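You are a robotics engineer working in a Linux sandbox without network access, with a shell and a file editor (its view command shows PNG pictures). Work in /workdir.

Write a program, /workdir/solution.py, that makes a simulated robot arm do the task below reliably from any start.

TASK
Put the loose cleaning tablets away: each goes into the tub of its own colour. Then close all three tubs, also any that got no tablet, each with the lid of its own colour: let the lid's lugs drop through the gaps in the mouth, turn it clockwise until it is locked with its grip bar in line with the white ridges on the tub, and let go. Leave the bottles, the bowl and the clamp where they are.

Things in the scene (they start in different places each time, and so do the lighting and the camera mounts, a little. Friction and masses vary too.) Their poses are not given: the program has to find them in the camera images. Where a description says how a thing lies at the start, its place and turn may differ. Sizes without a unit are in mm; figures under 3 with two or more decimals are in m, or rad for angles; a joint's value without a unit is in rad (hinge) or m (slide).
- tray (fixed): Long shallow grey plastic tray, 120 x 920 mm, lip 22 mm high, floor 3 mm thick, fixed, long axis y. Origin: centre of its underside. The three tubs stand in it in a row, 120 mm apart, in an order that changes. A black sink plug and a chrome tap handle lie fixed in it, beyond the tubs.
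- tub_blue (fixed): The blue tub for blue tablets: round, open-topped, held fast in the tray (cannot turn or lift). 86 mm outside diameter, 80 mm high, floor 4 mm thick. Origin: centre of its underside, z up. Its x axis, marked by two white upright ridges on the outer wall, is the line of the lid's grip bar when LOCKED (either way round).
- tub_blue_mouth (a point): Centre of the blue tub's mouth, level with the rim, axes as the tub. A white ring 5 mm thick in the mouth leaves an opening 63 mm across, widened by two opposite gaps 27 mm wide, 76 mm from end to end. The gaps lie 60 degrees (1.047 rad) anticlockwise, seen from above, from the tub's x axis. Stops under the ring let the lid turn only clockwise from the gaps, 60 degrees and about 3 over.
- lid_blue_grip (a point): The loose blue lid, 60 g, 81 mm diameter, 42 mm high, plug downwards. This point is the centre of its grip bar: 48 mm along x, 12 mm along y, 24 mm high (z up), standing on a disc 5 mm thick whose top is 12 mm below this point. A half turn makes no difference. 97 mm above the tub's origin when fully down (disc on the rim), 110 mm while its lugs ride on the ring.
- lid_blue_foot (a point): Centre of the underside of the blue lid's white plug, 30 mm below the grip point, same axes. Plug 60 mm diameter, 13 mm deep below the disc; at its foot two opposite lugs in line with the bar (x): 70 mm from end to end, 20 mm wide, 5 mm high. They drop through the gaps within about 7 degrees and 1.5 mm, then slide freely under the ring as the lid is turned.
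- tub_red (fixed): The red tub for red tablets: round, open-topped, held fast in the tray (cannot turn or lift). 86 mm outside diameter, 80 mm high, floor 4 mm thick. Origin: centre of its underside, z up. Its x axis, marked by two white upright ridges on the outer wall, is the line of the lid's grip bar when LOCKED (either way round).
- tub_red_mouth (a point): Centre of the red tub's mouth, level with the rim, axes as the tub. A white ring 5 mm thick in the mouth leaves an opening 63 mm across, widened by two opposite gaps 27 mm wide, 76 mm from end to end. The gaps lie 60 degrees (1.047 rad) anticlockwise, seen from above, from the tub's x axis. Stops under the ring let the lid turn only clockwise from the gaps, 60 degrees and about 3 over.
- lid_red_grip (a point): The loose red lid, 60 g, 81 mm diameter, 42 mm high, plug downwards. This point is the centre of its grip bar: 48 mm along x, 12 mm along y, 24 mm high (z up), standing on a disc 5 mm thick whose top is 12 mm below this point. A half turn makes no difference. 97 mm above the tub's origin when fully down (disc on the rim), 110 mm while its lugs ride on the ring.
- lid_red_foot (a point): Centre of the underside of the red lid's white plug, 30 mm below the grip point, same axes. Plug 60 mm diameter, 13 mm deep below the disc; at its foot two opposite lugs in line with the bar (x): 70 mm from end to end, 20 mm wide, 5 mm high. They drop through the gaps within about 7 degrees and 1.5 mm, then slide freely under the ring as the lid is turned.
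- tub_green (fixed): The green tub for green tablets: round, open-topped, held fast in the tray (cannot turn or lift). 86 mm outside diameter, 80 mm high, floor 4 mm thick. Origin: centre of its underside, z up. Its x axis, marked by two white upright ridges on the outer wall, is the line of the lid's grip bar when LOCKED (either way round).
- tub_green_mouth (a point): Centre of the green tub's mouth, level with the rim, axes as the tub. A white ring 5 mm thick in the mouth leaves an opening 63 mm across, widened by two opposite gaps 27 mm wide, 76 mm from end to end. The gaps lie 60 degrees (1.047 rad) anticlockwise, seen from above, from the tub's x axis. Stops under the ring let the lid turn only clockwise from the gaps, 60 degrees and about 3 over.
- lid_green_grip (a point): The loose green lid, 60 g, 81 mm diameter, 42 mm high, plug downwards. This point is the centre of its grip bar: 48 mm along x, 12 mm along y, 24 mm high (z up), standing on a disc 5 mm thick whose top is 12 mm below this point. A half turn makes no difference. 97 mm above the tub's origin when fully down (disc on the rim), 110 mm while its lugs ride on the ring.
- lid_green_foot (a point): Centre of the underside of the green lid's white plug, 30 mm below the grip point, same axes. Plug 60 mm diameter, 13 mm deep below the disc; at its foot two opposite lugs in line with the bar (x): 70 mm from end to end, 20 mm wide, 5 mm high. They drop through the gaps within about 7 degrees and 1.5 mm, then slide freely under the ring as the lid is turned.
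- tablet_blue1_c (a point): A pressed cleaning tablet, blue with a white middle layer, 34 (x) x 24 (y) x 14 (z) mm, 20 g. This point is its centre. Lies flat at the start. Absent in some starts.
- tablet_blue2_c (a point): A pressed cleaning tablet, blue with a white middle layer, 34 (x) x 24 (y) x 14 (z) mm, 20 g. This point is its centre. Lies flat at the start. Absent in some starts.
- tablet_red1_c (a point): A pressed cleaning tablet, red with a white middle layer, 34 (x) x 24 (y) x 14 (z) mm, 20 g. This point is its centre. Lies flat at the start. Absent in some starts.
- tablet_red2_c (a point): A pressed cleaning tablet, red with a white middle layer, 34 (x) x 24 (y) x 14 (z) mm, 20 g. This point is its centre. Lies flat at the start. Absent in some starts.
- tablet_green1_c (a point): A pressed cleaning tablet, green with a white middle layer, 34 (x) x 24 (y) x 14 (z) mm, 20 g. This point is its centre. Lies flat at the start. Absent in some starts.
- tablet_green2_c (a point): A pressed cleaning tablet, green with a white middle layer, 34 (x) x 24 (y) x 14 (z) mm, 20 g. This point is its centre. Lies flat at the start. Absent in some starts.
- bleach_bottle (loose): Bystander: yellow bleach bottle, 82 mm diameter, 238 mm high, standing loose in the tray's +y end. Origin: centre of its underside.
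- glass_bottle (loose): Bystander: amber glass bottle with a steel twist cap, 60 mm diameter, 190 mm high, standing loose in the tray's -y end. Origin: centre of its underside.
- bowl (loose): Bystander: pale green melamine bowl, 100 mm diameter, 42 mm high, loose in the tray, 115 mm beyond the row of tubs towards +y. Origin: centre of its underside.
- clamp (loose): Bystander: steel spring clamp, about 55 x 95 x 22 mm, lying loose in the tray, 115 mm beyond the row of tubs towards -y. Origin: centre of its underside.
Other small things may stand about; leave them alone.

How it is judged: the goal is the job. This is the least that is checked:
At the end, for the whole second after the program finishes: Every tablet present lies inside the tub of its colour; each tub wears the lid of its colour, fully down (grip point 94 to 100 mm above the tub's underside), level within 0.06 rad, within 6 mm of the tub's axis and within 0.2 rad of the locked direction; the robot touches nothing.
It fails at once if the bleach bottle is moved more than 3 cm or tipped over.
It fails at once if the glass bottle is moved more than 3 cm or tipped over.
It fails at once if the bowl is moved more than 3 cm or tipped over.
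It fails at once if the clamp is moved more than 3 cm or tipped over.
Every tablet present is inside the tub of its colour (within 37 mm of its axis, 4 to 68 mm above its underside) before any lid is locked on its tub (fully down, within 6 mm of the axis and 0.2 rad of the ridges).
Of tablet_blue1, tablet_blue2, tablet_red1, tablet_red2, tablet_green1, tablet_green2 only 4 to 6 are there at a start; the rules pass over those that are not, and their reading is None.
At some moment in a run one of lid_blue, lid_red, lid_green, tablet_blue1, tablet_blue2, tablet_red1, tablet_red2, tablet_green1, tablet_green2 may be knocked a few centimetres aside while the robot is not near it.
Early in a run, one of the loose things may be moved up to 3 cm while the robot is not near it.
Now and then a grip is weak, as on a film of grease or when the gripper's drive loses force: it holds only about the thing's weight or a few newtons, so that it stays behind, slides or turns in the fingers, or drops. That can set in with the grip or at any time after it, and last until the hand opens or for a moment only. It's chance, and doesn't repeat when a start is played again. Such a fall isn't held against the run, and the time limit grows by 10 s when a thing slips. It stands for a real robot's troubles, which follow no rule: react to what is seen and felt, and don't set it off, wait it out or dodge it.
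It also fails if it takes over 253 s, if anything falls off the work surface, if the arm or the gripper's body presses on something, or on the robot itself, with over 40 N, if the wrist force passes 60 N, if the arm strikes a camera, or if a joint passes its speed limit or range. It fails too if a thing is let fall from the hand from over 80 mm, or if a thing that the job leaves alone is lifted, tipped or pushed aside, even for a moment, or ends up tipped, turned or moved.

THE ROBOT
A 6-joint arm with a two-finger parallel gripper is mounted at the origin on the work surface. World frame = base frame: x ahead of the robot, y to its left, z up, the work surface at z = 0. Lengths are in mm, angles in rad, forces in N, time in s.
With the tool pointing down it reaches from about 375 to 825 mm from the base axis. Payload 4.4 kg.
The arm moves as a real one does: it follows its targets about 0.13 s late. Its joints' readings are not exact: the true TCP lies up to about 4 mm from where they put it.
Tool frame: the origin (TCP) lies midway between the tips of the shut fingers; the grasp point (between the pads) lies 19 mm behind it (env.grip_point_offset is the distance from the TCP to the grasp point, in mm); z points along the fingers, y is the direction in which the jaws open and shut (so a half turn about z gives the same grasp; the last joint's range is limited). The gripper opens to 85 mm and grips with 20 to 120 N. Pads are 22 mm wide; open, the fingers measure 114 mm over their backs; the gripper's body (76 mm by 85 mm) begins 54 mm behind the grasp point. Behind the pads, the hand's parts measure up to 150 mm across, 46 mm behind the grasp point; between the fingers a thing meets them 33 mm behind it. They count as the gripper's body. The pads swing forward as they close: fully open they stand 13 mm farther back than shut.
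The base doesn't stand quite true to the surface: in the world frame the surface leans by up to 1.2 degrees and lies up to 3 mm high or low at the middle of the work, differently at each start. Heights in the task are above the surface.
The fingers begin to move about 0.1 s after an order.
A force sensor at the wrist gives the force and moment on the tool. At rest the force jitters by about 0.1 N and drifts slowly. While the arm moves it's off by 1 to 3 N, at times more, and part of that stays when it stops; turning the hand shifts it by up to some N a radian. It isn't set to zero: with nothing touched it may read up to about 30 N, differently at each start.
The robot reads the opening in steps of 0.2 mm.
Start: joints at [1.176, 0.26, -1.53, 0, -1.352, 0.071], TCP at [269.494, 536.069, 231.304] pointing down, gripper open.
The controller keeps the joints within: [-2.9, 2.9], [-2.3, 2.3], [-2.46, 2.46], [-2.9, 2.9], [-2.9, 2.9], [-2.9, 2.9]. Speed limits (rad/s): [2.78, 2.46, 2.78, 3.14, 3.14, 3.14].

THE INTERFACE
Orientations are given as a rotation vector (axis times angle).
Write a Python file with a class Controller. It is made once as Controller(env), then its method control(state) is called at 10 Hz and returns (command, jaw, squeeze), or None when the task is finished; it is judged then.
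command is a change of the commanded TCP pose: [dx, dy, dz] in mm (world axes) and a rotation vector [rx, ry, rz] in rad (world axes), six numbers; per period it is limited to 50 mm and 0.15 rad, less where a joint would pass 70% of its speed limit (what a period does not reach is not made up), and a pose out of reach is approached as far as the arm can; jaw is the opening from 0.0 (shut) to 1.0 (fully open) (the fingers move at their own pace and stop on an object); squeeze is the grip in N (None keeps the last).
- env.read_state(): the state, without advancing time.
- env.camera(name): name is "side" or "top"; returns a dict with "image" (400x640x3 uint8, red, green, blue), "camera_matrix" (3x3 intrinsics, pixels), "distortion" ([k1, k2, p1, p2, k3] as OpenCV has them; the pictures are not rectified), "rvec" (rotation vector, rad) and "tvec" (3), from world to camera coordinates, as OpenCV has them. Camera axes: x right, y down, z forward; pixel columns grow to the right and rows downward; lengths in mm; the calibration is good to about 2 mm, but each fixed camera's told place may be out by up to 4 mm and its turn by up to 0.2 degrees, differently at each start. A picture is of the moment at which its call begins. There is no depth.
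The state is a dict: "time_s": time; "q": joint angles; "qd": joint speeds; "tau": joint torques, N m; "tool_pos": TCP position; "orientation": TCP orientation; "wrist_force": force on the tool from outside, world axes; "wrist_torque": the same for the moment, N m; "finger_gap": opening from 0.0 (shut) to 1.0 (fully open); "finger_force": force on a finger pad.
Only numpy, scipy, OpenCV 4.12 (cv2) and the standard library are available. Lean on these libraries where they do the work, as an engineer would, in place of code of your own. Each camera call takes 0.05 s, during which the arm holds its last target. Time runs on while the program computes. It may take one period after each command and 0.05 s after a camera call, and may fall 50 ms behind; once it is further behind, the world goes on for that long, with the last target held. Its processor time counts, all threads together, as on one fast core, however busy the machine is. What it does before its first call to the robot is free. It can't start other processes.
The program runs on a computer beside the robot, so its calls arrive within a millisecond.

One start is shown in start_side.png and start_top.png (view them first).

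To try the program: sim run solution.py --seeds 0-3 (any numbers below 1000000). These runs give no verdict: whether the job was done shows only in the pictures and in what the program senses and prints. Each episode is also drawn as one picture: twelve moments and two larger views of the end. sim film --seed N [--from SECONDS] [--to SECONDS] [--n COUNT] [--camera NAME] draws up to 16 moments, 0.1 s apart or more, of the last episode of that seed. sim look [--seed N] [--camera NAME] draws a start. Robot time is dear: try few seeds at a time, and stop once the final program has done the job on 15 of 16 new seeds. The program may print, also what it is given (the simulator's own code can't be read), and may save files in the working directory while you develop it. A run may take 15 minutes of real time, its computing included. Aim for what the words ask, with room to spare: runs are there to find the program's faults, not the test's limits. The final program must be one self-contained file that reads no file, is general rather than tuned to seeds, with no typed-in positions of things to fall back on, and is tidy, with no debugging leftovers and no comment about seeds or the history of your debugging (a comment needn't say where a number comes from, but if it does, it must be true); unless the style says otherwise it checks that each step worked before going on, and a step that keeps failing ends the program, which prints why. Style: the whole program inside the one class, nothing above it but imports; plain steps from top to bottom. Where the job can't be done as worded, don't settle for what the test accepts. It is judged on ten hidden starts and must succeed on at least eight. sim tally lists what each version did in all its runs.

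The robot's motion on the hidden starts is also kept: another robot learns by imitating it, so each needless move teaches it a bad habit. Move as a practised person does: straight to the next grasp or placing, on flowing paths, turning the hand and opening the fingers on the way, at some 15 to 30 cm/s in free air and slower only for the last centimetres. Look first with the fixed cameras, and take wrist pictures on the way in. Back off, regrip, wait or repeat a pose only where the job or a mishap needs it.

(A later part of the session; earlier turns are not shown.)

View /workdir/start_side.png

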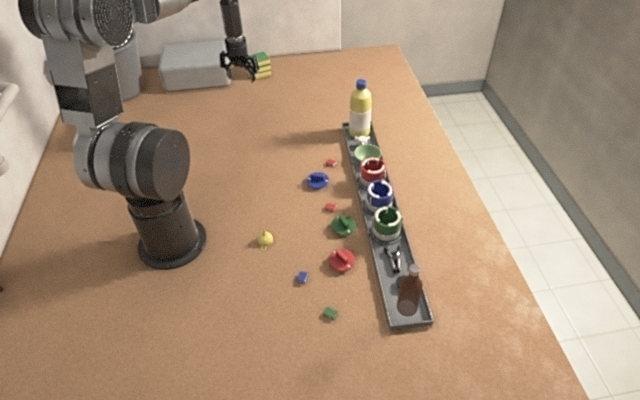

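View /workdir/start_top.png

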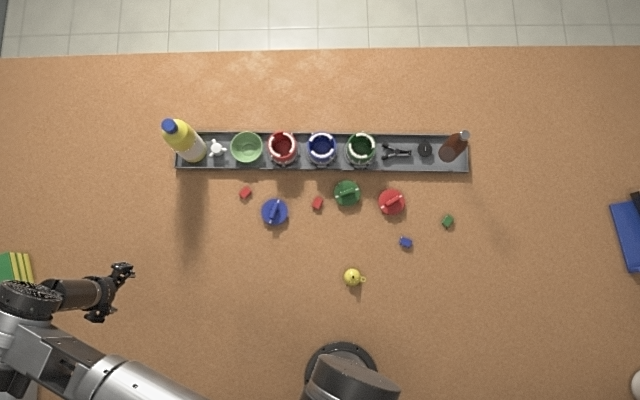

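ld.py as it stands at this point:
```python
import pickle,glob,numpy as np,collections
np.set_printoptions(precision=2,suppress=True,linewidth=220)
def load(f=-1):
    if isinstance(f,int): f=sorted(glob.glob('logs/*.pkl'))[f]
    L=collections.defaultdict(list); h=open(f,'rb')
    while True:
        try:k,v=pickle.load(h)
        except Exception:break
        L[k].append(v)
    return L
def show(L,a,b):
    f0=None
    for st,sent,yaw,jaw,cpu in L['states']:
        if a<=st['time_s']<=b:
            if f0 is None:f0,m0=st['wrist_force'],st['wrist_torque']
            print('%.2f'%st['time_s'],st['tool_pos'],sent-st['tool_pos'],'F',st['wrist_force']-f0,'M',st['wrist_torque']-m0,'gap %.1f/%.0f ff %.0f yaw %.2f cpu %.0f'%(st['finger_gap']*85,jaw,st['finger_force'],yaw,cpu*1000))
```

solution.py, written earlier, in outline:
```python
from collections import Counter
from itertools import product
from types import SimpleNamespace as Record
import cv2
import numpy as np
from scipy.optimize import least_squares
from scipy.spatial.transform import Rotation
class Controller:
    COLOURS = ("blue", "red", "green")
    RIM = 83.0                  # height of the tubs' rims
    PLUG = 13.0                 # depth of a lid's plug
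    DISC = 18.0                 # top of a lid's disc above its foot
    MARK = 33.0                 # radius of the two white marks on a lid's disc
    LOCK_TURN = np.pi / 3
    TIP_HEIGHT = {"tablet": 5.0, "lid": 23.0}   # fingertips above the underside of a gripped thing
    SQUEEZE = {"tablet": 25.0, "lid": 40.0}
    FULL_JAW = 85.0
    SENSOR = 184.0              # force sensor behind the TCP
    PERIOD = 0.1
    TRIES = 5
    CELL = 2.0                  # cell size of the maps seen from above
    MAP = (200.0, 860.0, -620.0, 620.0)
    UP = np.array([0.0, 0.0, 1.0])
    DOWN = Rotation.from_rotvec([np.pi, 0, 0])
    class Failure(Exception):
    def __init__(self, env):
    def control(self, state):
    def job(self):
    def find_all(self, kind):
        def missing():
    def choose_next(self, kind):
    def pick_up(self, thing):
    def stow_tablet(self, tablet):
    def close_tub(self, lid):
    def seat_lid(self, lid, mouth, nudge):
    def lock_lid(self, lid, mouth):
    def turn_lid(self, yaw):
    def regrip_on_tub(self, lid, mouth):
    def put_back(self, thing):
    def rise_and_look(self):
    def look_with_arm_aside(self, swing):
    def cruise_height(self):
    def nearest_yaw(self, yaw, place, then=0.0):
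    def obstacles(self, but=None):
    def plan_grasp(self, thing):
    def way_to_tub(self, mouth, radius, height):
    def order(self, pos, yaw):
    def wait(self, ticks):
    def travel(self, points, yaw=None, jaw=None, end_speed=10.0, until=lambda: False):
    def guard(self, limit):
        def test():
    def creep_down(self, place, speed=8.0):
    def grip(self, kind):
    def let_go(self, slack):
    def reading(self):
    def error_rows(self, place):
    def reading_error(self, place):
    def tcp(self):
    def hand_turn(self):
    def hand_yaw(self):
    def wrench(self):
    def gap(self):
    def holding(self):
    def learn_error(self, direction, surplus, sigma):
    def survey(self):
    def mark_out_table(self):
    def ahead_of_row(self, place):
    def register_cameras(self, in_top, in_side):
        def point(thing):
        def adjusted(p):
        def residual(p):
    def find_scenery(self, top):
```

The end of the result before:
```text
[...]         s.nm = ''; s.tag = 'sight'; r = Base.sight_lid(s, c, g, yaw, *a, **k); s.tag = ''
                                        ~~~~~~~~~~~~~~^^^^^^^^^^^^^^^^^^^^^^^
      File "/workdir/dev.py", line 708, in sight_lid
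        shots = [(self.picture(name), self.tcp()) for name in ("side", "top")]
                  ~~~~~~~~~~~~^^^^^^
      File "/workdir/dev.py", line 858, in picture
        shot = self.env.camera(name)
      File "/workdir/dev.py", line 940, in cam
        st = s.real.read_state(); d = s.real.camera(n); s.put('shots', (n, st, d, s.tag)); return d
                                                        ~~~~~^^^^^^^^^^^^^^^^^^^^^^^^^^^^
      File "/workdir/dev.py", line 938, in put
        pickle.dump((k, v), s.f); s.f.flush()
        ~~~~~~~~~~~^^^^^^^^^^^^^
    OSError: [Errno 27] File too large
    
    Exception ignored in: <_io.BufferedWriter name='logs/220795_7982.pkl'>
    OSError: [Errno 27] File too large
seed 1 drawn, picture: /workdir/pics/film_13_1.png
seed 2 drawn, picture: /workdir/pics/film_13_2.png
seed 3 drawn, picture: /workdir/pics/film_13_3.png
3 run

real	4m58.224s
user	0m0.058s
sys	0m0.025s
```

```bash
cd /workdir; cat > marks.py <<'E'
from ld import *
import cv2,sys
from solution import *
def replay(f):
    L=load(f); lean,org,cams,tubs=L['cal'][0]; cur={}
    c=Controller(Record(camera=lambda n:cur['d'],read_state=lambda:cur['st'])); c.cameras=cams;c.lean=lean;c.origin=org;c.tubs=tubs
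    sh=[s for s in L['shots'] if s[3]=='sight']; no=[n for n in L['notes'] if n[1][0]=='sight']
    return L,c,cur,[(t,a,sh[2*k:2*k+2]) for k,(t,a) in enumerate(no)]
if __name__=='__main__':
  T=[]
  for f,times in eval(sys.argv[1]):
    L,c,cur,S=replay(f)
    for t,a,shots in S:
        if not any(abs(t-x)<.06 for x in times): continue
        for n,st,d,_ in shots:
            cur.update(d=d,st=st); v=c.picture(n); p=c.reading()+a[-1]; yaw=a[-3]
            box=c.window(v,p-[0,0,10],65); o=np.array([box[1].start,box[0].start])
            im=d['image'][box][...,::-1]; k=300/im.shape[0]; im=cv2.resize(im,(300,300),interpolation=cv2.INTER_CUBIC)
            for e in(1,-1):
                q=p+e*33*c.heading(yaw)-[0,0,5]
                cv2.circle(im,np.rint((c.project(v.cam,q)-o+.5)*k).astype(int),2,(0,255,255),-1)
            cv2.putText(im,'%s %.1f %s'%(n,t,a[2]),(3,15),0,.55,(0,255,255),1); T.append(im)
  while len(T)%6:T.append(T[0]*0)
  cv2.imwrite('a.png',np.vstack([np.hstack(T[i:i+6]) for i in range(0,len(T),6)]))
E
python3 marks.py "[('logs/220795_7984.pkl',[47.4,48.8,51.3,58.8,79.0,81.7]),('logs/220794_7983.pkl',[60.1,61.1,63.9,65.4,85.5,87.0]),('logs/220795_7982.pkl',[53.7,56.0,68.5,105.3,107.9,109.6])]"; python3 -c "
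from ld import *
show(load('logs/220795_7984.pkl'),78.2,86.7);print();show(load('logs/220795_7982.pkl'),53,56.7);print();show(load('logs/220794_7983.pkl'),59.8,61.5)" | cut -c1-140
```

View /workdir/a.png

```text
78.22 [591.46 -87.44 125.91] [ 40.42 -33.18  -9.46] F [0. 0. 0.] M [0. 0. 0.] gap 11.0/0 ff 40 yaw 0.97 cpu 1
78.32 [ 610.9 -103.7  125.2] [ 34.82 -25.47  -9.49] F [ 0.24 -0.55  0.56] M [-0.01 -0.02 -0.  ] gap 11.0/0 ff 40 yaw 0.97 cpu 0
78.42 [ 628.89 -116.17  123.09] [ 26.98 -19.27  -7.94] F [-0.78 -0.51  2.01] M [-0.   -0.04  0.  ] gap 11.0/0 ff 40 yaw 0.97 cpu 1
78.52 [ 643.47 -125.37  120.66] [ 19.56 -14.51  -5.91] F [ 0.18 -0.51  2.18] M [ 0.01 -0.05  0.  ] gap 11.0/0 ff 40 yaw 0.97 cpu 0
78.62 [ 654.46 -132.11  119.21] [ 13.66 -10.9   -4.74] F [1.5  0.14 1.72] M [ 0.01 -0.04 -0.  ] gap 11.0/0 ff 40 yaw 0.97 cpu 0
78.72 [ 662.5  -137.09  119.06] [ 9.18 -8.13 -4.78] F [-0.01 -0.31  1.28] M [ 0.01 -0.03  0.  ] gap 11.0/0 ff 40 yaw 0.97 cpu 2
78.82 [ 668.15 -141.16  119.27] [ 6.11 -5.65 -5.13] F [ 0.29 -0.36  1.25] M [ 0.02 -0.02 -0.  ] gap 11.0/0 ff 40 yaw 0.97 cpu 0
78.92 [ 671.89 -143.73  118.54] [ 3.81 -1.47 -7.92] F [-0.16 -0.4   1.83] M [ 0.02 -0.02  0.  ] gap 11.0/0 ff 40 yaw 0.97 cpu 76
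79.12 [ 674.8  -146.    115.17] [ 0.22  1.47 -8.03] F [ 0.2  -0.31  1.32] M [ 0.04 -0.03 -0.  ] gap 11.0/0 ff 40 yaw 0.97 cpu 0
79.22 [ 674.14 -146.01  112.98] [ 1.15  1.51 -8.87] F [-0.34 -0.45  0.95] M [ 0.03 -0.02 -0.  ] gap 11.0/0 ff 40 yaw 0.97 cpu 0
79.32 [ 674.17 -146.1   110.99] [ 1.05  1.64 -8.69] F [-0.61 -0.16  1.64] M [ 0.03  0.01 -0.  ] gap 11.0/0 ff 40 yaw 0.97 cpu 0
79.42 [ 676.28 -146.48  108.79] [-2.14  2.22 -7.21] F [-0.13  0.25  1.15] M [ 0.02 -0.03  0.01] gap 11.0/0 ff 40 yaw 0.97 cpu 0
79.52 [ 677.25 -146.65  106.67] [-3.18  2.41 -5.08] F [ 0.  -0.3  1.8] M [ 0.03 -0.04 -0.  ] gap 11.0/0 ff 40 yaw 0.97 cpu 0
79.62 [ 676.17 -146.28  104.3 ] [-2.01  1.94 -2.72] F [-0.05 -0.53  1.89] M [ 0.03 -0.03 -0.  ] gap 11.0/0 ff 40 yaw 0.97 cpu 1
79.72 [ 674.17 -145.07  101.96] [ 0.98  0.13 -0.4 ] F [ 0.53 -0.21  1.68] M [ 0.03 -0.01 -0.01] gap 11.0/0 ff 40 yaw 0.97 cpu 0
79.82 [ 673.71 -144.39  101.35] [ 1.66 -0.89  0.21] F [-0.04 -0.18  1.43] M [ 0.03 -0.02  0.  ] gap 11.0/0 ff 40 yaw 0.97 cpu 0
79.92 [ 673.72 -144.33  101.34] [ 1.65 -0.99  0.22] F [-0.14 -0.12  1.35] M [ 0.03 -0.02  0.  ] gap 11.0/0 ff 40 yaw 0.97 cpu 0
80.02 [ 673.72 -144.33  101.34] [ 1.65 -0.99  0.22] F [-0.07 -0.17  1.36] M [ 0.03 -0.03  0.  ] gap 11.0/0 ff 40 yaw 0.97 cpu 0
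80.12 [ 673.65 -144.32  101.14] [ 1.75 -1.01  0.43] F [ 0.01 -0.3   1.54] M [ 0.03 -0.03  0.01] gap 11.0/0 ff 40 yaw 0.97 cpu 0
80.22 [ 673.4  -144.28  100.45] [ 2.12 -1.05  1.11] F [-0.04 -0.12  1.33] M [ 0.03 -0.02  0.01] gap 11.0/0 ff 40 yaw 0.97 cpu 0
80.32 [ 673.59 -144.3   100.14] [ 1.83 -1.02  1.43] F [-0.15  0.14  1.12] M [ 0.02 -0.01  0.  ] gap 11.0/0 ff 40 yaw 0.97 cpu 0
80.42 [ 674.81 -144.49  100.96] [-0.01 -0.75 -0.39] F [ 0.14 -0.28  1.01] M [ 0.03 -0.03  0.  ] gap 11.0/0 ff 40 yaw 0.97 cpu 0
80.52 [ 675.49 -144.59  101.54] [-1.03 -0.59 -1.96] F [ 0.12 -0.1   1.32] M [ 0.02 -0.03 -0.  ] gap 11.0/0 ff 40 yaw 0.97 cpu 0
80.62 [ 675.48 -144.6   101.53] [-1.05 -0.57 -2.96] F [ 0.   -0.12  1.2 ] M [ 0.02 -0.02  0.01] gap 11.0/0 ff 40 yaw 0.97 cpu 0
80.72 [ 676.09 -144.69  101.5 ] [-1.97 -0.44 -3.92] F [-3.93 -0.18  1.9 ] M [0.06 0.81 0.03] gap 11.0/0 ff 40 yaw 0.97 cpu 1
80.82 [ 676.34 -144.74  101.49] [-2.34 -0.35 -4.91] F [-8.54  0.55  3.39] M [0.16 1.75 0.06] gap 11.0/0 ff 40 yaw 0.97 cpu 0
80.92 [ 676.54 -144.78  101.47] [-2.56 -0.3  -5.89] F [-12.69   0.73   4.82] M [0.21 2.63 0.07] gap 11.0/0 ff 41 yaw 0.97 cpu 0
81.02 [ 676.65 -144.8   101.31] [-2.69 -0.25 -6.73] F [-14.65  -0.14   6.21] M [0.05 3.06 0.05] gap 11.0/0 ff 41 yaw 0.97 cpu 0
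81.12 [ 676.46 -145.01  100.6 ] [-2.51  0.07 -7.01] F [-14.06   0.26   6.11] M [0.13 3.   0.04] gap 11.0/0 ff 41 yaw 0.97 cpu 0
81.22 [ 676.32 -145.11   99.55] [-2.39  0.22 -6.97] F [-14.83  -0.91   6.5 ] M [-0.08  3.04  0.01] gap 11.0/0 ff 41 yaw 0.97 cpu 0
81.32 [ 676.24 -145.12   98.35] [-2.31  0.24 -6.77] F [-15.21  -1.11   6.52] M [-0.11  3.08  0.01] gap 11.0/0 ff 41 yaw 0.97 cpu 0
81.42 [ 676.17 -145.12   97.2 ] [-2.23  0.25 -6.62] F [-15.13  -0.86   6.47] M [-0.13  3.1   0.01] gap 11.0/0 ff 41 yaw 0.97 cpu 0
81.52 [ 676.14 -145.12   96.18] [-2.12  0.22  0.03] F [-15.38  -0.64   6.86] M [-0.13  3.12  0.01] gap 11.0/0 ff 41 yaw 0.97 cpu 0
81.62 [ 676.07 -145.1    95.57] [-2.    0.2   3.52] F [-12.54  -1.     4.32] M [-0.17  2.58  0.  ] gap 11.0/0 ff 41 yaw 0.97 cpu 72
81.82 [ 676.07 -145.1    95.57] [-1.97  0.19  5.9 ] F [-12.58  -0.97   4.21] M [-0.16  2.59  0.  ] gap 11.0/0 ff 41 yaw 0.97 cpu 0
81.92 [ 675.94 -145.08   95.58] [-1.81  0.16  7.57] F [-5.66 -1.52 -0.07] M [-0.35  1.17 -0.03] gap 11.0/0 ff 40 yaw 0.97 cpu 0
82.02 [ 675.22 -144.94   95.78] [-1.07  0.02  8.59] F [-0.05  0.06  1.  ] M [ 0.03 -0.04  0.  ] gap 11.0/0 ff 40 yaw 0.97 cpu 0
82.12 [ 673.6 -144.7   97.6] [ 0.54 -0.23  6.77] F [-0.01 -0.23  0.95] M [ 0.02 -0.01  0.  ] gap 11.0/0 ff 40 yaw 0.97 cpu 0
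82.22 [ 673.37 -144.66  100.8 ] [ 0.78 -0.26  3.58] F [0.26 0.06 1.37] M [ 0.03 -0.03  0.  ] gap 11.0/0 ff 40 yaw 0.97 cpu 0
82.32 [ 673.67 -144.7   103.5 ] [-1.61 -1.21  0.9 ] F [0.06 0.03 1.46] M [ 0.03 -0.01  0.  ] gap 11.0/0 ff 40 yaw 0.97 cpu 47
82.52 [ 674.62 -144.84  105.43] [-2.71 -1.01 -1.03] F [-0.06 -0.18  0.97] M [ 0.03 -0.01  0.  ] gap 11.0/0 ff 40 yaw 0.97 cpu 0
82.62 [ 674.86 -144.88  106.12] [-2.95 -0.95 -1.72] F [-0.37 -0.24  1.27] M [ 0.03 -0.02  0.  ] gap 11.0/0 ff 40 yaw 0.97 cpu 0
82.72 [ 675.38 -144.96  107.62] [-3.47 -0.84 -3.22] F [0.02 0.32 1.41] M [ 0.03 -0.02  0.  ] gap 11.0/0 ff 40 yaw 0.97 cpu 0
82.82 [ 675.71 -145.01  108.64] [-3.8  -0.77 -4.24] F [ 0.21 -0.08  1.67] M [ 0.02 -0.03  0.  ] gap 11.0/0 ff 40 yaw 0.97 cpu 1
82.92 [ 674.68 -144.85  107.86] [-2.77 -1.   -3.46] F [ 0.09 -0.22  1.29] M [ 0.03 -0.02  0.  ] gap 11.0/0 ff 40 yaw 0.97 cpu 1
83.02 [ 673.14 -144.68  106.51] [-0.7  -1.27 -2.12] F [0.11 0.01 0.98] M [ 0.04 -0.01 -0.  ] gap 11.0/0 ff 40 yaw 0.97 cpu 0
83.12 [ 672.38 -145.24  105.98] [ 0.41 -0.42 -2.59] F [-0.19 -0.09  1.  ] M [ 0.03 -0.01  0.  ] gap 11.0/0 ff 40 yaw 0.97 cpu 0
83.22 [ 672.27 -145.74  105.98] [ 0.56  0.35 -3.6 ] F [ 0.05 -0.14  1.29] M [ 0.02 -0.02 -0.  ] gap 11.0/0 ff 40 yaw 0.97 cpu 0
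83.32 [ 672.27 -145.79  105.98] [ 0.55  0.41 -4.59] F [ 0.24 -0.08  1.12] M [ 0.03 -0.02  0.  ] gap 11.0/0 ff 40 yaw 0.97 cpu 0
83.42 [ 672.27 -145.79  105.99] [ 0.54  0.42 -5.6 ] F [ 0.15 -0.08  1.12] M [ 0.03 -0.02 -0.  ] gap 11.0/0 ff 40 yaw 0.97 cpu 0
83.52 [ 672.33 -145.81  105.53] [ 0.42  0.45 -6.14] F [-0.35 -0.46  1.18] M [ 0.03  0.   -0.01] gap 11.0/0 ff 40 yaw 0.97 cpu 0
83.62 [ 673.09 -145.92  103.78] [-0.74  0.63 -5.39] F [-0.18  0.18  1.38] M [ 0.03 -0.02  0.  ] gap 11.0/0 ff 40 yaw 0.97 cpu 0
83.72 [ 673.24 -145.95  101.65] [-1.    0.67 -4.26] F [-0.15 -0.06  1.14] M [ 0.03 -0.02  0.01] gap 11.0/0 ff 40 yaw 0.97 cpu 1
83.82 [ 673.2  -145.94   99.89] [-0.97  0.67 -3.49] F [-0.03  0.12  1.49] M [ 0.03 -0.03  0.01] gap 11.0/0 ff 40 yaw 0.97 cpu 0
83.92 [ 672.69 -145.85   98.34] [-0.22  0.54 -2.95] F [2.56 0.78 2.21] M [ 0.17 -0.61  0.  ] gap 11.0/0 ff 40 yaw 0.97 cpu 0
84.02 [ 672.65 -145.84   97.6 ] [-0.19  0.53 -3.21] F [3.26 0.77 2.61] M [ 0.23 -0.71  0.  ] gap 11.0/0 ff 40 yaw 0.97 cpu 0
84.12 [ 672.71 -145.86   96.94] [-0.3   0.56 -3.54] F [1.6  0.27 1.87] M [ 0.12 -0.37  0.  ] gap 11.0/0 ff 40 yaw 0.97 cpu 0
84.22 [ 672.61 -145.44   95.6 ] [-0.18 -0.06 -3.21] F [0.72 0.5  1.93] M [ 0.06 -0.18  0.01] gap 11.0/0 ff 40 yaw 0.97 cpu 1
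84.32 [ 672.54 -145.38   94.08] [-0.09 -0.14 -2.69] F [2.17 0.1  1.87] M [ 0.09 -0.5  -0.  ] gap 11.0/0 ff 40 yaw 0.97 cpu 0
84.42 [ 672.52 -145.37   92.97] [-0.09 -0.15 -2.57] F [2.52 0.02 2.07] M [ 0.09 -0.52  0.  ] gap 11.0/0 ff 40 yaw 0.97 cpu 0
84.52 [ 672.52 -145.38   92.08] [-0.11 -0.14 -2.36] F [1.79 0.24 1.59] M [ 0.07 -0.38 -0.  ] gap 11.0/0 ff 40 yaw 0.97 cpu 0
84.62 [ 672.5  -145.38   91.18] [-0.09 -0.12 -1.46] F [1.88 0.31 2.09] M [ 0.07 -0.4   0.01] gap 11.0/0 ff 40 yaw 0.97 cpu 2
84.72 [ 672.48 -145.37   90.43] [-0.06 -0.14 -0.72] F [2.33 0.21 2.19] M [ 0.07 -0.52  0.  ] gap 11.0/0 ff 40 yaw 0.97 cpu 0
84.82 [ 672.46 -145.37   90.17] [-0.04 -0.14 -0.46] F [2.39 0.15 2.19] M [ 0.08 -0.52  0.  ] gap 11.0/0 ff 40 yaw 0.97 cpu 0
84.92 [ 672.47 -145.37   90.18] [-0.05 -0.14 -0.46] F [2.36 0.13 2.12] M [ 0.08 -0.51 -0.  ] gap 11.0/0 ff 40 yaw 0.95 cpu 57
85.12 [ 672.47 -145.38   90.17] [-0.05 -0.13 -0.46] F [ 2.37 -0.66  1.12] M [-0.08 -0.56  0.03] gap 11.0/0 ff 40 yaw 0.91 cpu 0
85.22 [ 672.48 -145.39   90.17] [-0.06 -0.12 -0.46] F [ 2.16 -0.56  1.41] M [-0.1  -0.61  0.03] gap 11.0/0 ff 40 yaw 0.83 cpu 0
85.32 [ 672.48 -145.38   90.17] [-0.07 -0.13 -0.46] F [ 3.24 -1.01  1.42] M [-0.15 -0.74  0.03] gap 11.0/0 ff 40 yaw 0.74 cpu 0
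85.42 [ 672.5  -145.39   90.19] [-0.08 -0.12 -0.47] F [ 4.38 -1.46  0.43] M [-0.23 -0.95  0.04] gap 11.0/0 ff 40 yaw 0.63 cpu 0
85.52 [ 672.52 -145.39   90.19] [-0.1  -0.12 -0.48] F [ 5.53 -1.57  0.76] M [-0.35 -1.19  0.05] gap 11.0/0 ff 40 yaw 0.50 cpu 0
85.62 [ 672.65 -145.42   90.18] [-0.23 -0.09 -0.46] F [ 2.96 -1.4   1.68] M [-0.2  -0.54  0.01] gap 11.0/0 ff 40 yaw 0.38 cpu 0
85.72 [ 672.67 -145.43   90.18] [-0.25 -0.08 -0.46] F [ 2.77 -2.39  1.45] M [-0.35 -0.81  0.03] gap 11.0/0 ff 40 yaw 0.26 cpu 0
85.82 [ 672.68 -145.43   90.18] [-0.26 -0.08 -0.47] F [ 4.05 -2.25  2.05] M [-0.49 -1.05  0.04] gap 11.0/0 ff 40 yaw 0.14 cpu 0
85.92 [ 672.82 -145.44   90.17] [-0.4  -0.07 -0.45] F [ 0.78 -0.79  1.57] M [-0.2  -0.49  0.01] gap 11.0/0 ff 40 yaw 0.05 cpu 0
86.02 [ 672.84 -145.44   90.16] [-0.42 -0.07 -0.45] F [ 1.84 -2.56  1.35] M [-0.25 -0.57  0.02] gap 11.0/0 ff 40 yaw -0.02 cpu 0
86.12 [ 672.84 -145.45   90.17] [-0.42 -0.06 -0.45] F [ 2.44 -2.35  1.32] M [-0.39 -0.69  0.03] gap 11.0/0 ff 40 yaw -0.07 cpu 0
86.22 [ 672.86 -145.47   90.19] [-0.44 -0.04 -0.47] F [ 2.83 -3.18  1.83] M [-0.52 -0.76  0.04] gap 11.0/0 ff 40 yaw -0.08 cpu 0
86.32 [ 672.85 -145.47   90.18] [-0.43 -0.06 -0.46] F [ 2.86 -3.18  1.39] M [-0.6  -0.8   0.05] gap 11.0/0 ff 40 yaw -0.08 cpu 0
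86.42 [ 672.86 -145.47   90.18] [-0.44 -0.06 -0.46] F [ 2.72 -3.59  0.96] M [-0.63 -0.8   0.05] gap 11.0/25 ff 40 yaw -0.08 cpu 64
86.62 [ 672.85 -145.47   90.18] [-0.43 -0.05 -0.46] F [ 2.45 -3.8   1.15] M [-0.67 -0.8   0.05] gap 11.0/25 ff 40 yaw -0.08 cpu 92

53.02 [ 570.37 -187.64  125.69] [36.71 21.86 -5.86] F [0. 0. 0.] M [0. 0. 0.] gap 10.8/0 ff 40 yaw -1.44 cpu 0
53.12 [ 587.5  -178.31  125.9 ] [29.49 18.08 -6.32] F [-1.55  0.16  1.56] M [ 0.01 -0.04 -0.  ] gap 10.8/0 ff 40 yaw -1.44 cpu 0
53.22 [ 602.14 -170.04  124.39] [21.9  13.75 -4.98] F [-0.11  0.06  0.92] M [ 0.03 -0.06  0.  ] gap 10.8/0 ff 40 yaw -1.44 cpu 0
53.32 [ 612.77 -163.51  122.55] [16.29 10.03 -3.26] F [-0.56 -0.23  0.82] M [ 0.01 -0.04 -0.01] gap 10.8/0 ff 40 yaw -1.44 cpu 0
53.42 [ 621.02 -158.06  121.42] [11.59  6.57 -2.21] F [-0.76 -1.38  0.83] M [ 0.02 -0.04  0.  ] gap 10.8/0 ff 40 yaw -1.44 cpu 0
53.52 [ 627.27 -154.56  120.96] [ 7.93  4.51 -1.82] F [-0.8  -1.23  0.73] M [ 0.01 -0.03 -0.01] gap 10.8/0 ff 40 yaw -1.44 cpu 0
53.62 [ 631.57 -152.    120.66] [ 4.54  6.49 -5.  ] F [-0.59 -0.99  0.98] M [ 0.02 -0.04 -0.01] gap 10.8/0 ff 40 yaw -1.44 cpu 88
53.82 [ 635.34 -149.4   119.88] [ 0.04  3.91 -7.73] F [-0.79 -1.36  0.93] M [-0.01 -0.04 -0.  ] gap 10.8/0 ff 40 yaw -1.44 cpu 1
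53.92 [ 635.6  -146.87  118.93] [-0.3   0.93 -9.15] F [-1.1  -0.76  0.69] M [ 0.02 -0.03  0.  ] gap 10.8/0 ff 40 yaw -1.44 cpu 0
54.02 [ 637.13 -145.42  117.65] [-2.41 -1.24 -9.29] F [-1.54 -0.93  0.39] M [ 0.02 -0.03 -0.  ] gap 10.8/0 ff 40 yaw -1.44 cpu 0
54.12 [ 638.51 -145.61  115.38] [-3.79 -0.95 -7.15] F [-0.92 -0.78  1.31] M [-0.   -0.05  0.01] gap 10.8/0 ff 40 yaw -1.44 cpu 2
54.22 [ 636.84 -145.35  111.57] [-2.08 -1.33 -3.34] F [-1.09 -0.4   0.68] M [ 0.01 -0.03 -0.  ] gap 10.8/0 ff 40 yaw -1.44 cpu 0
54.32 [ 634.99 -145.05  108.98] [ 0.71 -1.78 -0.74] F [-0.78 -0.26  0.62] M [ 0.01 -0.02 -0.  ] gap 10.8/0 ff 40 yaw -1.44 cpu 0
54.42 [ 634.8  -145.02  108.6 ] [ 1.   -1.83 -0.36] F [-0.76 -0.54  0.89] M [ 0.   -0.03 -0.  ] gap 10.8/0 ff 40 yaw -1.44 cpu 1
54.52 [ 634.76 -145.02  108.48] [ 1.06 -1.83 -0.24] F [-1.03 -0.68  1.02] M [ 0.01 -0.03  0.  ] gap 10.8/0 ff 40 yaw -1.44 cpu 0
54.62 [ 634.53 -144.98  107.82] [ 1.42 -1.89  0.42] F [-0.84 -0.58  1.13] M [ 0.01 -0.03 -0.01] gap 10.8/0 ff 40 yaw -1.44 cpu 1
54.72 [ 634.3  -144.94  107.19] [ 1.76 -1.94  1.06] F [-0.85 -0.34  0.78] M [ 0.01 -0.02 -0.01] gap 10.8/0 ff 40 yaw -1.44 cpu 0
54.82 [ 634.19 -144.92  106.88] [ 1.93 -1.97  1.36] F [-0.74 -0.62  1.61] M [ 0.01 -0.05 -0.01] gap 10.8/0 ff 40 yaw -1.44 cpu 0
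54.92 [ 634.16 -144.99  106.84] [ 1.98 -1.87  1.4 ] F [-0.83 -0.29  1.83] M [ 0.06 -0.04 -0.01] gap 10.8/0 ff 40 yaw -1.44 cpu 0
55.02 [ 634.06 -145.6   106.87] [ 2.13 -0.96  1.37] F [-1.18 -0.56  0.8 ] M [ 0.01 -0.01 -0.01] gap 10.8/0 ff 40 yaw -1.44 cpu 0
55.12 [ 634.95 -146.17  107.71] [ 0.8  -0.1  -0.46] F [-0.95 -0.41  0.65] M [ 0.   -0.02 -0.  ] gap 10.8/0 ff 40 yaw -1.44 cpu 1
55.22 [ 635.84 -146.35  108.47] [-0.52  0.17 -2.23] F [-0.71 -0.61  0.89] M [ 0.01 -0.04 -0.01] gap 10.8/0 ff 40 yaw -1.44 cpu 0
55.32 [ 636.46 -146.46  108.49] [-1.44  0.33 -3.26] F [-1.02 -0.91  1.03] M [-0.   -0.03 -0.  ] gap 10.8/0 ff 40 yaw -1.44 cpu 0
55.42 [ 637.24 -146.58  108.5 ] [-2.46  0.52 -4.28] F [-1.06 -0.44  0.96] M [ 0.   -0.02 -0.  ] gap 10.8/0 ff 40 yaw -1.44 cpu 0
55.52 [ 637.97 -146.69  108.51] [-3.17  0.69 -5.29] F [-1.2  -0.49  0.66] M [ 0.02 -0.02 -0.01] gap 10.8/0 ff 40 yaw -1.44 cpu 0
55.62 [ 638.65 -146.8   108.47] [-3.84  0.86 -6.25] F [-0.99 -0.48  0.98] M [ 0.01 -0.03 -0.  ] gap 10.8/0 ff 40 yaw -1.44 cpu 0
55.72 [ 637.94 -146.69  106.87] [-3.12  0.69 -5.64] F [-0.82 -1.06  0.93] M [ 0.01 -0.03 -0.  ] gap 10.8/0 ff 40 yaw -1.44 cpu 0
55.82 [ 636.91 -146.91  105.47] [-2.15  0.9  -0.03] F [-7.43  4.57 37.75] M [0.98 0.19 0.12] gap 10.8/0 ff 48 yaw -1.44 cpu 0
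55.92 [ 636.95 -146.92  105.45] [-2.21  0.91  1.37] F [-7.9   4.4  37.92] M [0.93 0.34 0.11] gap 10.8/0 ff 48 yaw -1.44 cpu 70
56.12 [ 636.96 -146.92  105.45] [-2.23  0.91  2.46] F [-8.    4.31 38.07] M [0.93 0.34 0.11] gap 10.8/0 ff 48 yaw -1.44 cpu 0
56.22 [ 636.96 -146.92  105.46] [-2.25  0.91  3.29] F [-7.99  4.29 38.06] M [0.93 0.34 0.11] gap 10.8/0 ff 48 yaw -1.44 cpu 0
56.32 [ 636.95 -146.92  105.45] [-2.24  0.91  3.29] F [-8.01  4.33 38.06] M [0.92 0.34 0.11] gap 10.8/0 ff 48 yaw -1.44 cpu 0
56.42 [ 636.83 -146.89  105.44] [-2.12  0.88  3.31] F [-3.23  3.44 33.82] M [ 0.77 -0.58  0.1 ] gap 10.8/0 ff 48 yaw -1.44 cpu 0
56.52 [ 636.8  -146.89  105.44] [-3.26  0.86  2.24] F [-2.43  3.36 33.37] M [ 0.74 -0.73  0.1 ] gap 10.8/0 ff 48 yaw -1.44 cpu 64

59.83 [629.   -15.39 122.89] [11.51 -5.77 -4.02] F [0. 0. 0.] M [0. 0. 0.] gap 11.0/0 ff 40 yaw 0.37 cpu 0
59.93 [635.54 -17.44 123.16] [ 7.79 -4.21 -4.37] F [0.23 0.22 0.34] M [ 0. -0. -0.] gap 11.0/0 ff 40 yaw 0.37 cpu 0
60.03 [640.04 -19.39 122.34] [ 5.61 -1.28 -7.02] F [ 0.53  0.39 -0.24] M [ 0.   -0.01 -0.  ] gap 11.0/0 ff 40 yaw 0.37 cpu 59
60.23 [643.56 -21.18 119.21] [ 2.06  1.09 -7.39] F [ 0.11  0.29 -0.07] M [-0.01 -0.   -0.01] gap 11.0/0 ff 40 yaw 0.37 cpu 0
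60.33 [643.78 -21.17 117.43] [ 1.78  1.11 -8.57] F [-0.14  0.36  0.08] M [ 0. -0. -0.] gap 11.0/0 ff 40 yaw 0.37 cpu 0
60.43 [643.33 -21.18 114.38] [ 2.42  1.17 -7.29] F [0.04 0.31 0.62] M [0.   0.04 0.  ] gap 11.5/0 ff 18 yaw 0.37 cpu 0
60.53 [645.14 -21.14 111.3 ] [-0.2   1.14 -4.89] F [-0.3   0.68  0.02] M [ 0. -0. -0.] gap 11.8/0 ff 5 yaw 0.37 cpu 0
60.63 [646.13 -21.13 109.22] [-1.68  1.14 -2.82] F [ 0.59  0.37 -0.07] M [-0.    0.01 -0.01] gap 10.7/0 ff 46 yaw 0.37 cpu 1
60.73 [647.12 -21.11 108.86] [-2.86  1.1  -2.46] F [ 0.17  0.54 -0.14] M [ 0.    0.   -0.01] gap 10.7/0 ff 46 yaw 0.37 cpu 1
60.83 [647.49 -21.1  108.69] [-3.23  1.08 -2.29] F [0.29 0.47 0.3 ] M [ 0.01 -0.01 -0.  ] gap 10.7/0 ff 46 yaw 0.37 cpu 0
60.93 [646.23 -21.13 107.38] [-1.98  1.1  -0.01] F [-0.25  3.08 10.76] M [ 0.4  -0.24  0.02] gap 10.7/0 ff 47 yaw 0.37 cpu 0
61.03 [645.61 -21.12 106.77] [-1.38  1.07  2.76] F [ 0.93  5.83 19.35] M [ 0.91 -0.72  0.05] gap 10.7/0 ff 48 yaw 0.37 cpu 66
61.23 [645.61 -21.12 106.77] [-1.41  1.05  4.51] F [ 0.82  5.59 18.62] M [ 0.87 -0.67  0.05] gap 10.7/0 ff 48 yaw 0.37 cpu 0
61.33 [645.71 -21.14 107.15] [-1.52  1.06  5.43] F [1.28 2.29 7.92] M [ 0.31 -0.48  0.03] gap 10.7/0 ff 47 yaw 0.37 cpu 0
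61.43 [645.96 -21.14 107.96] [-1.78  1.04  5.63] F [-0.02  0.69 -0.49] M [ 0.07  0.05 -0.01] gap 10.7/0 ff 46 yaw 0.37 cpu 0
```

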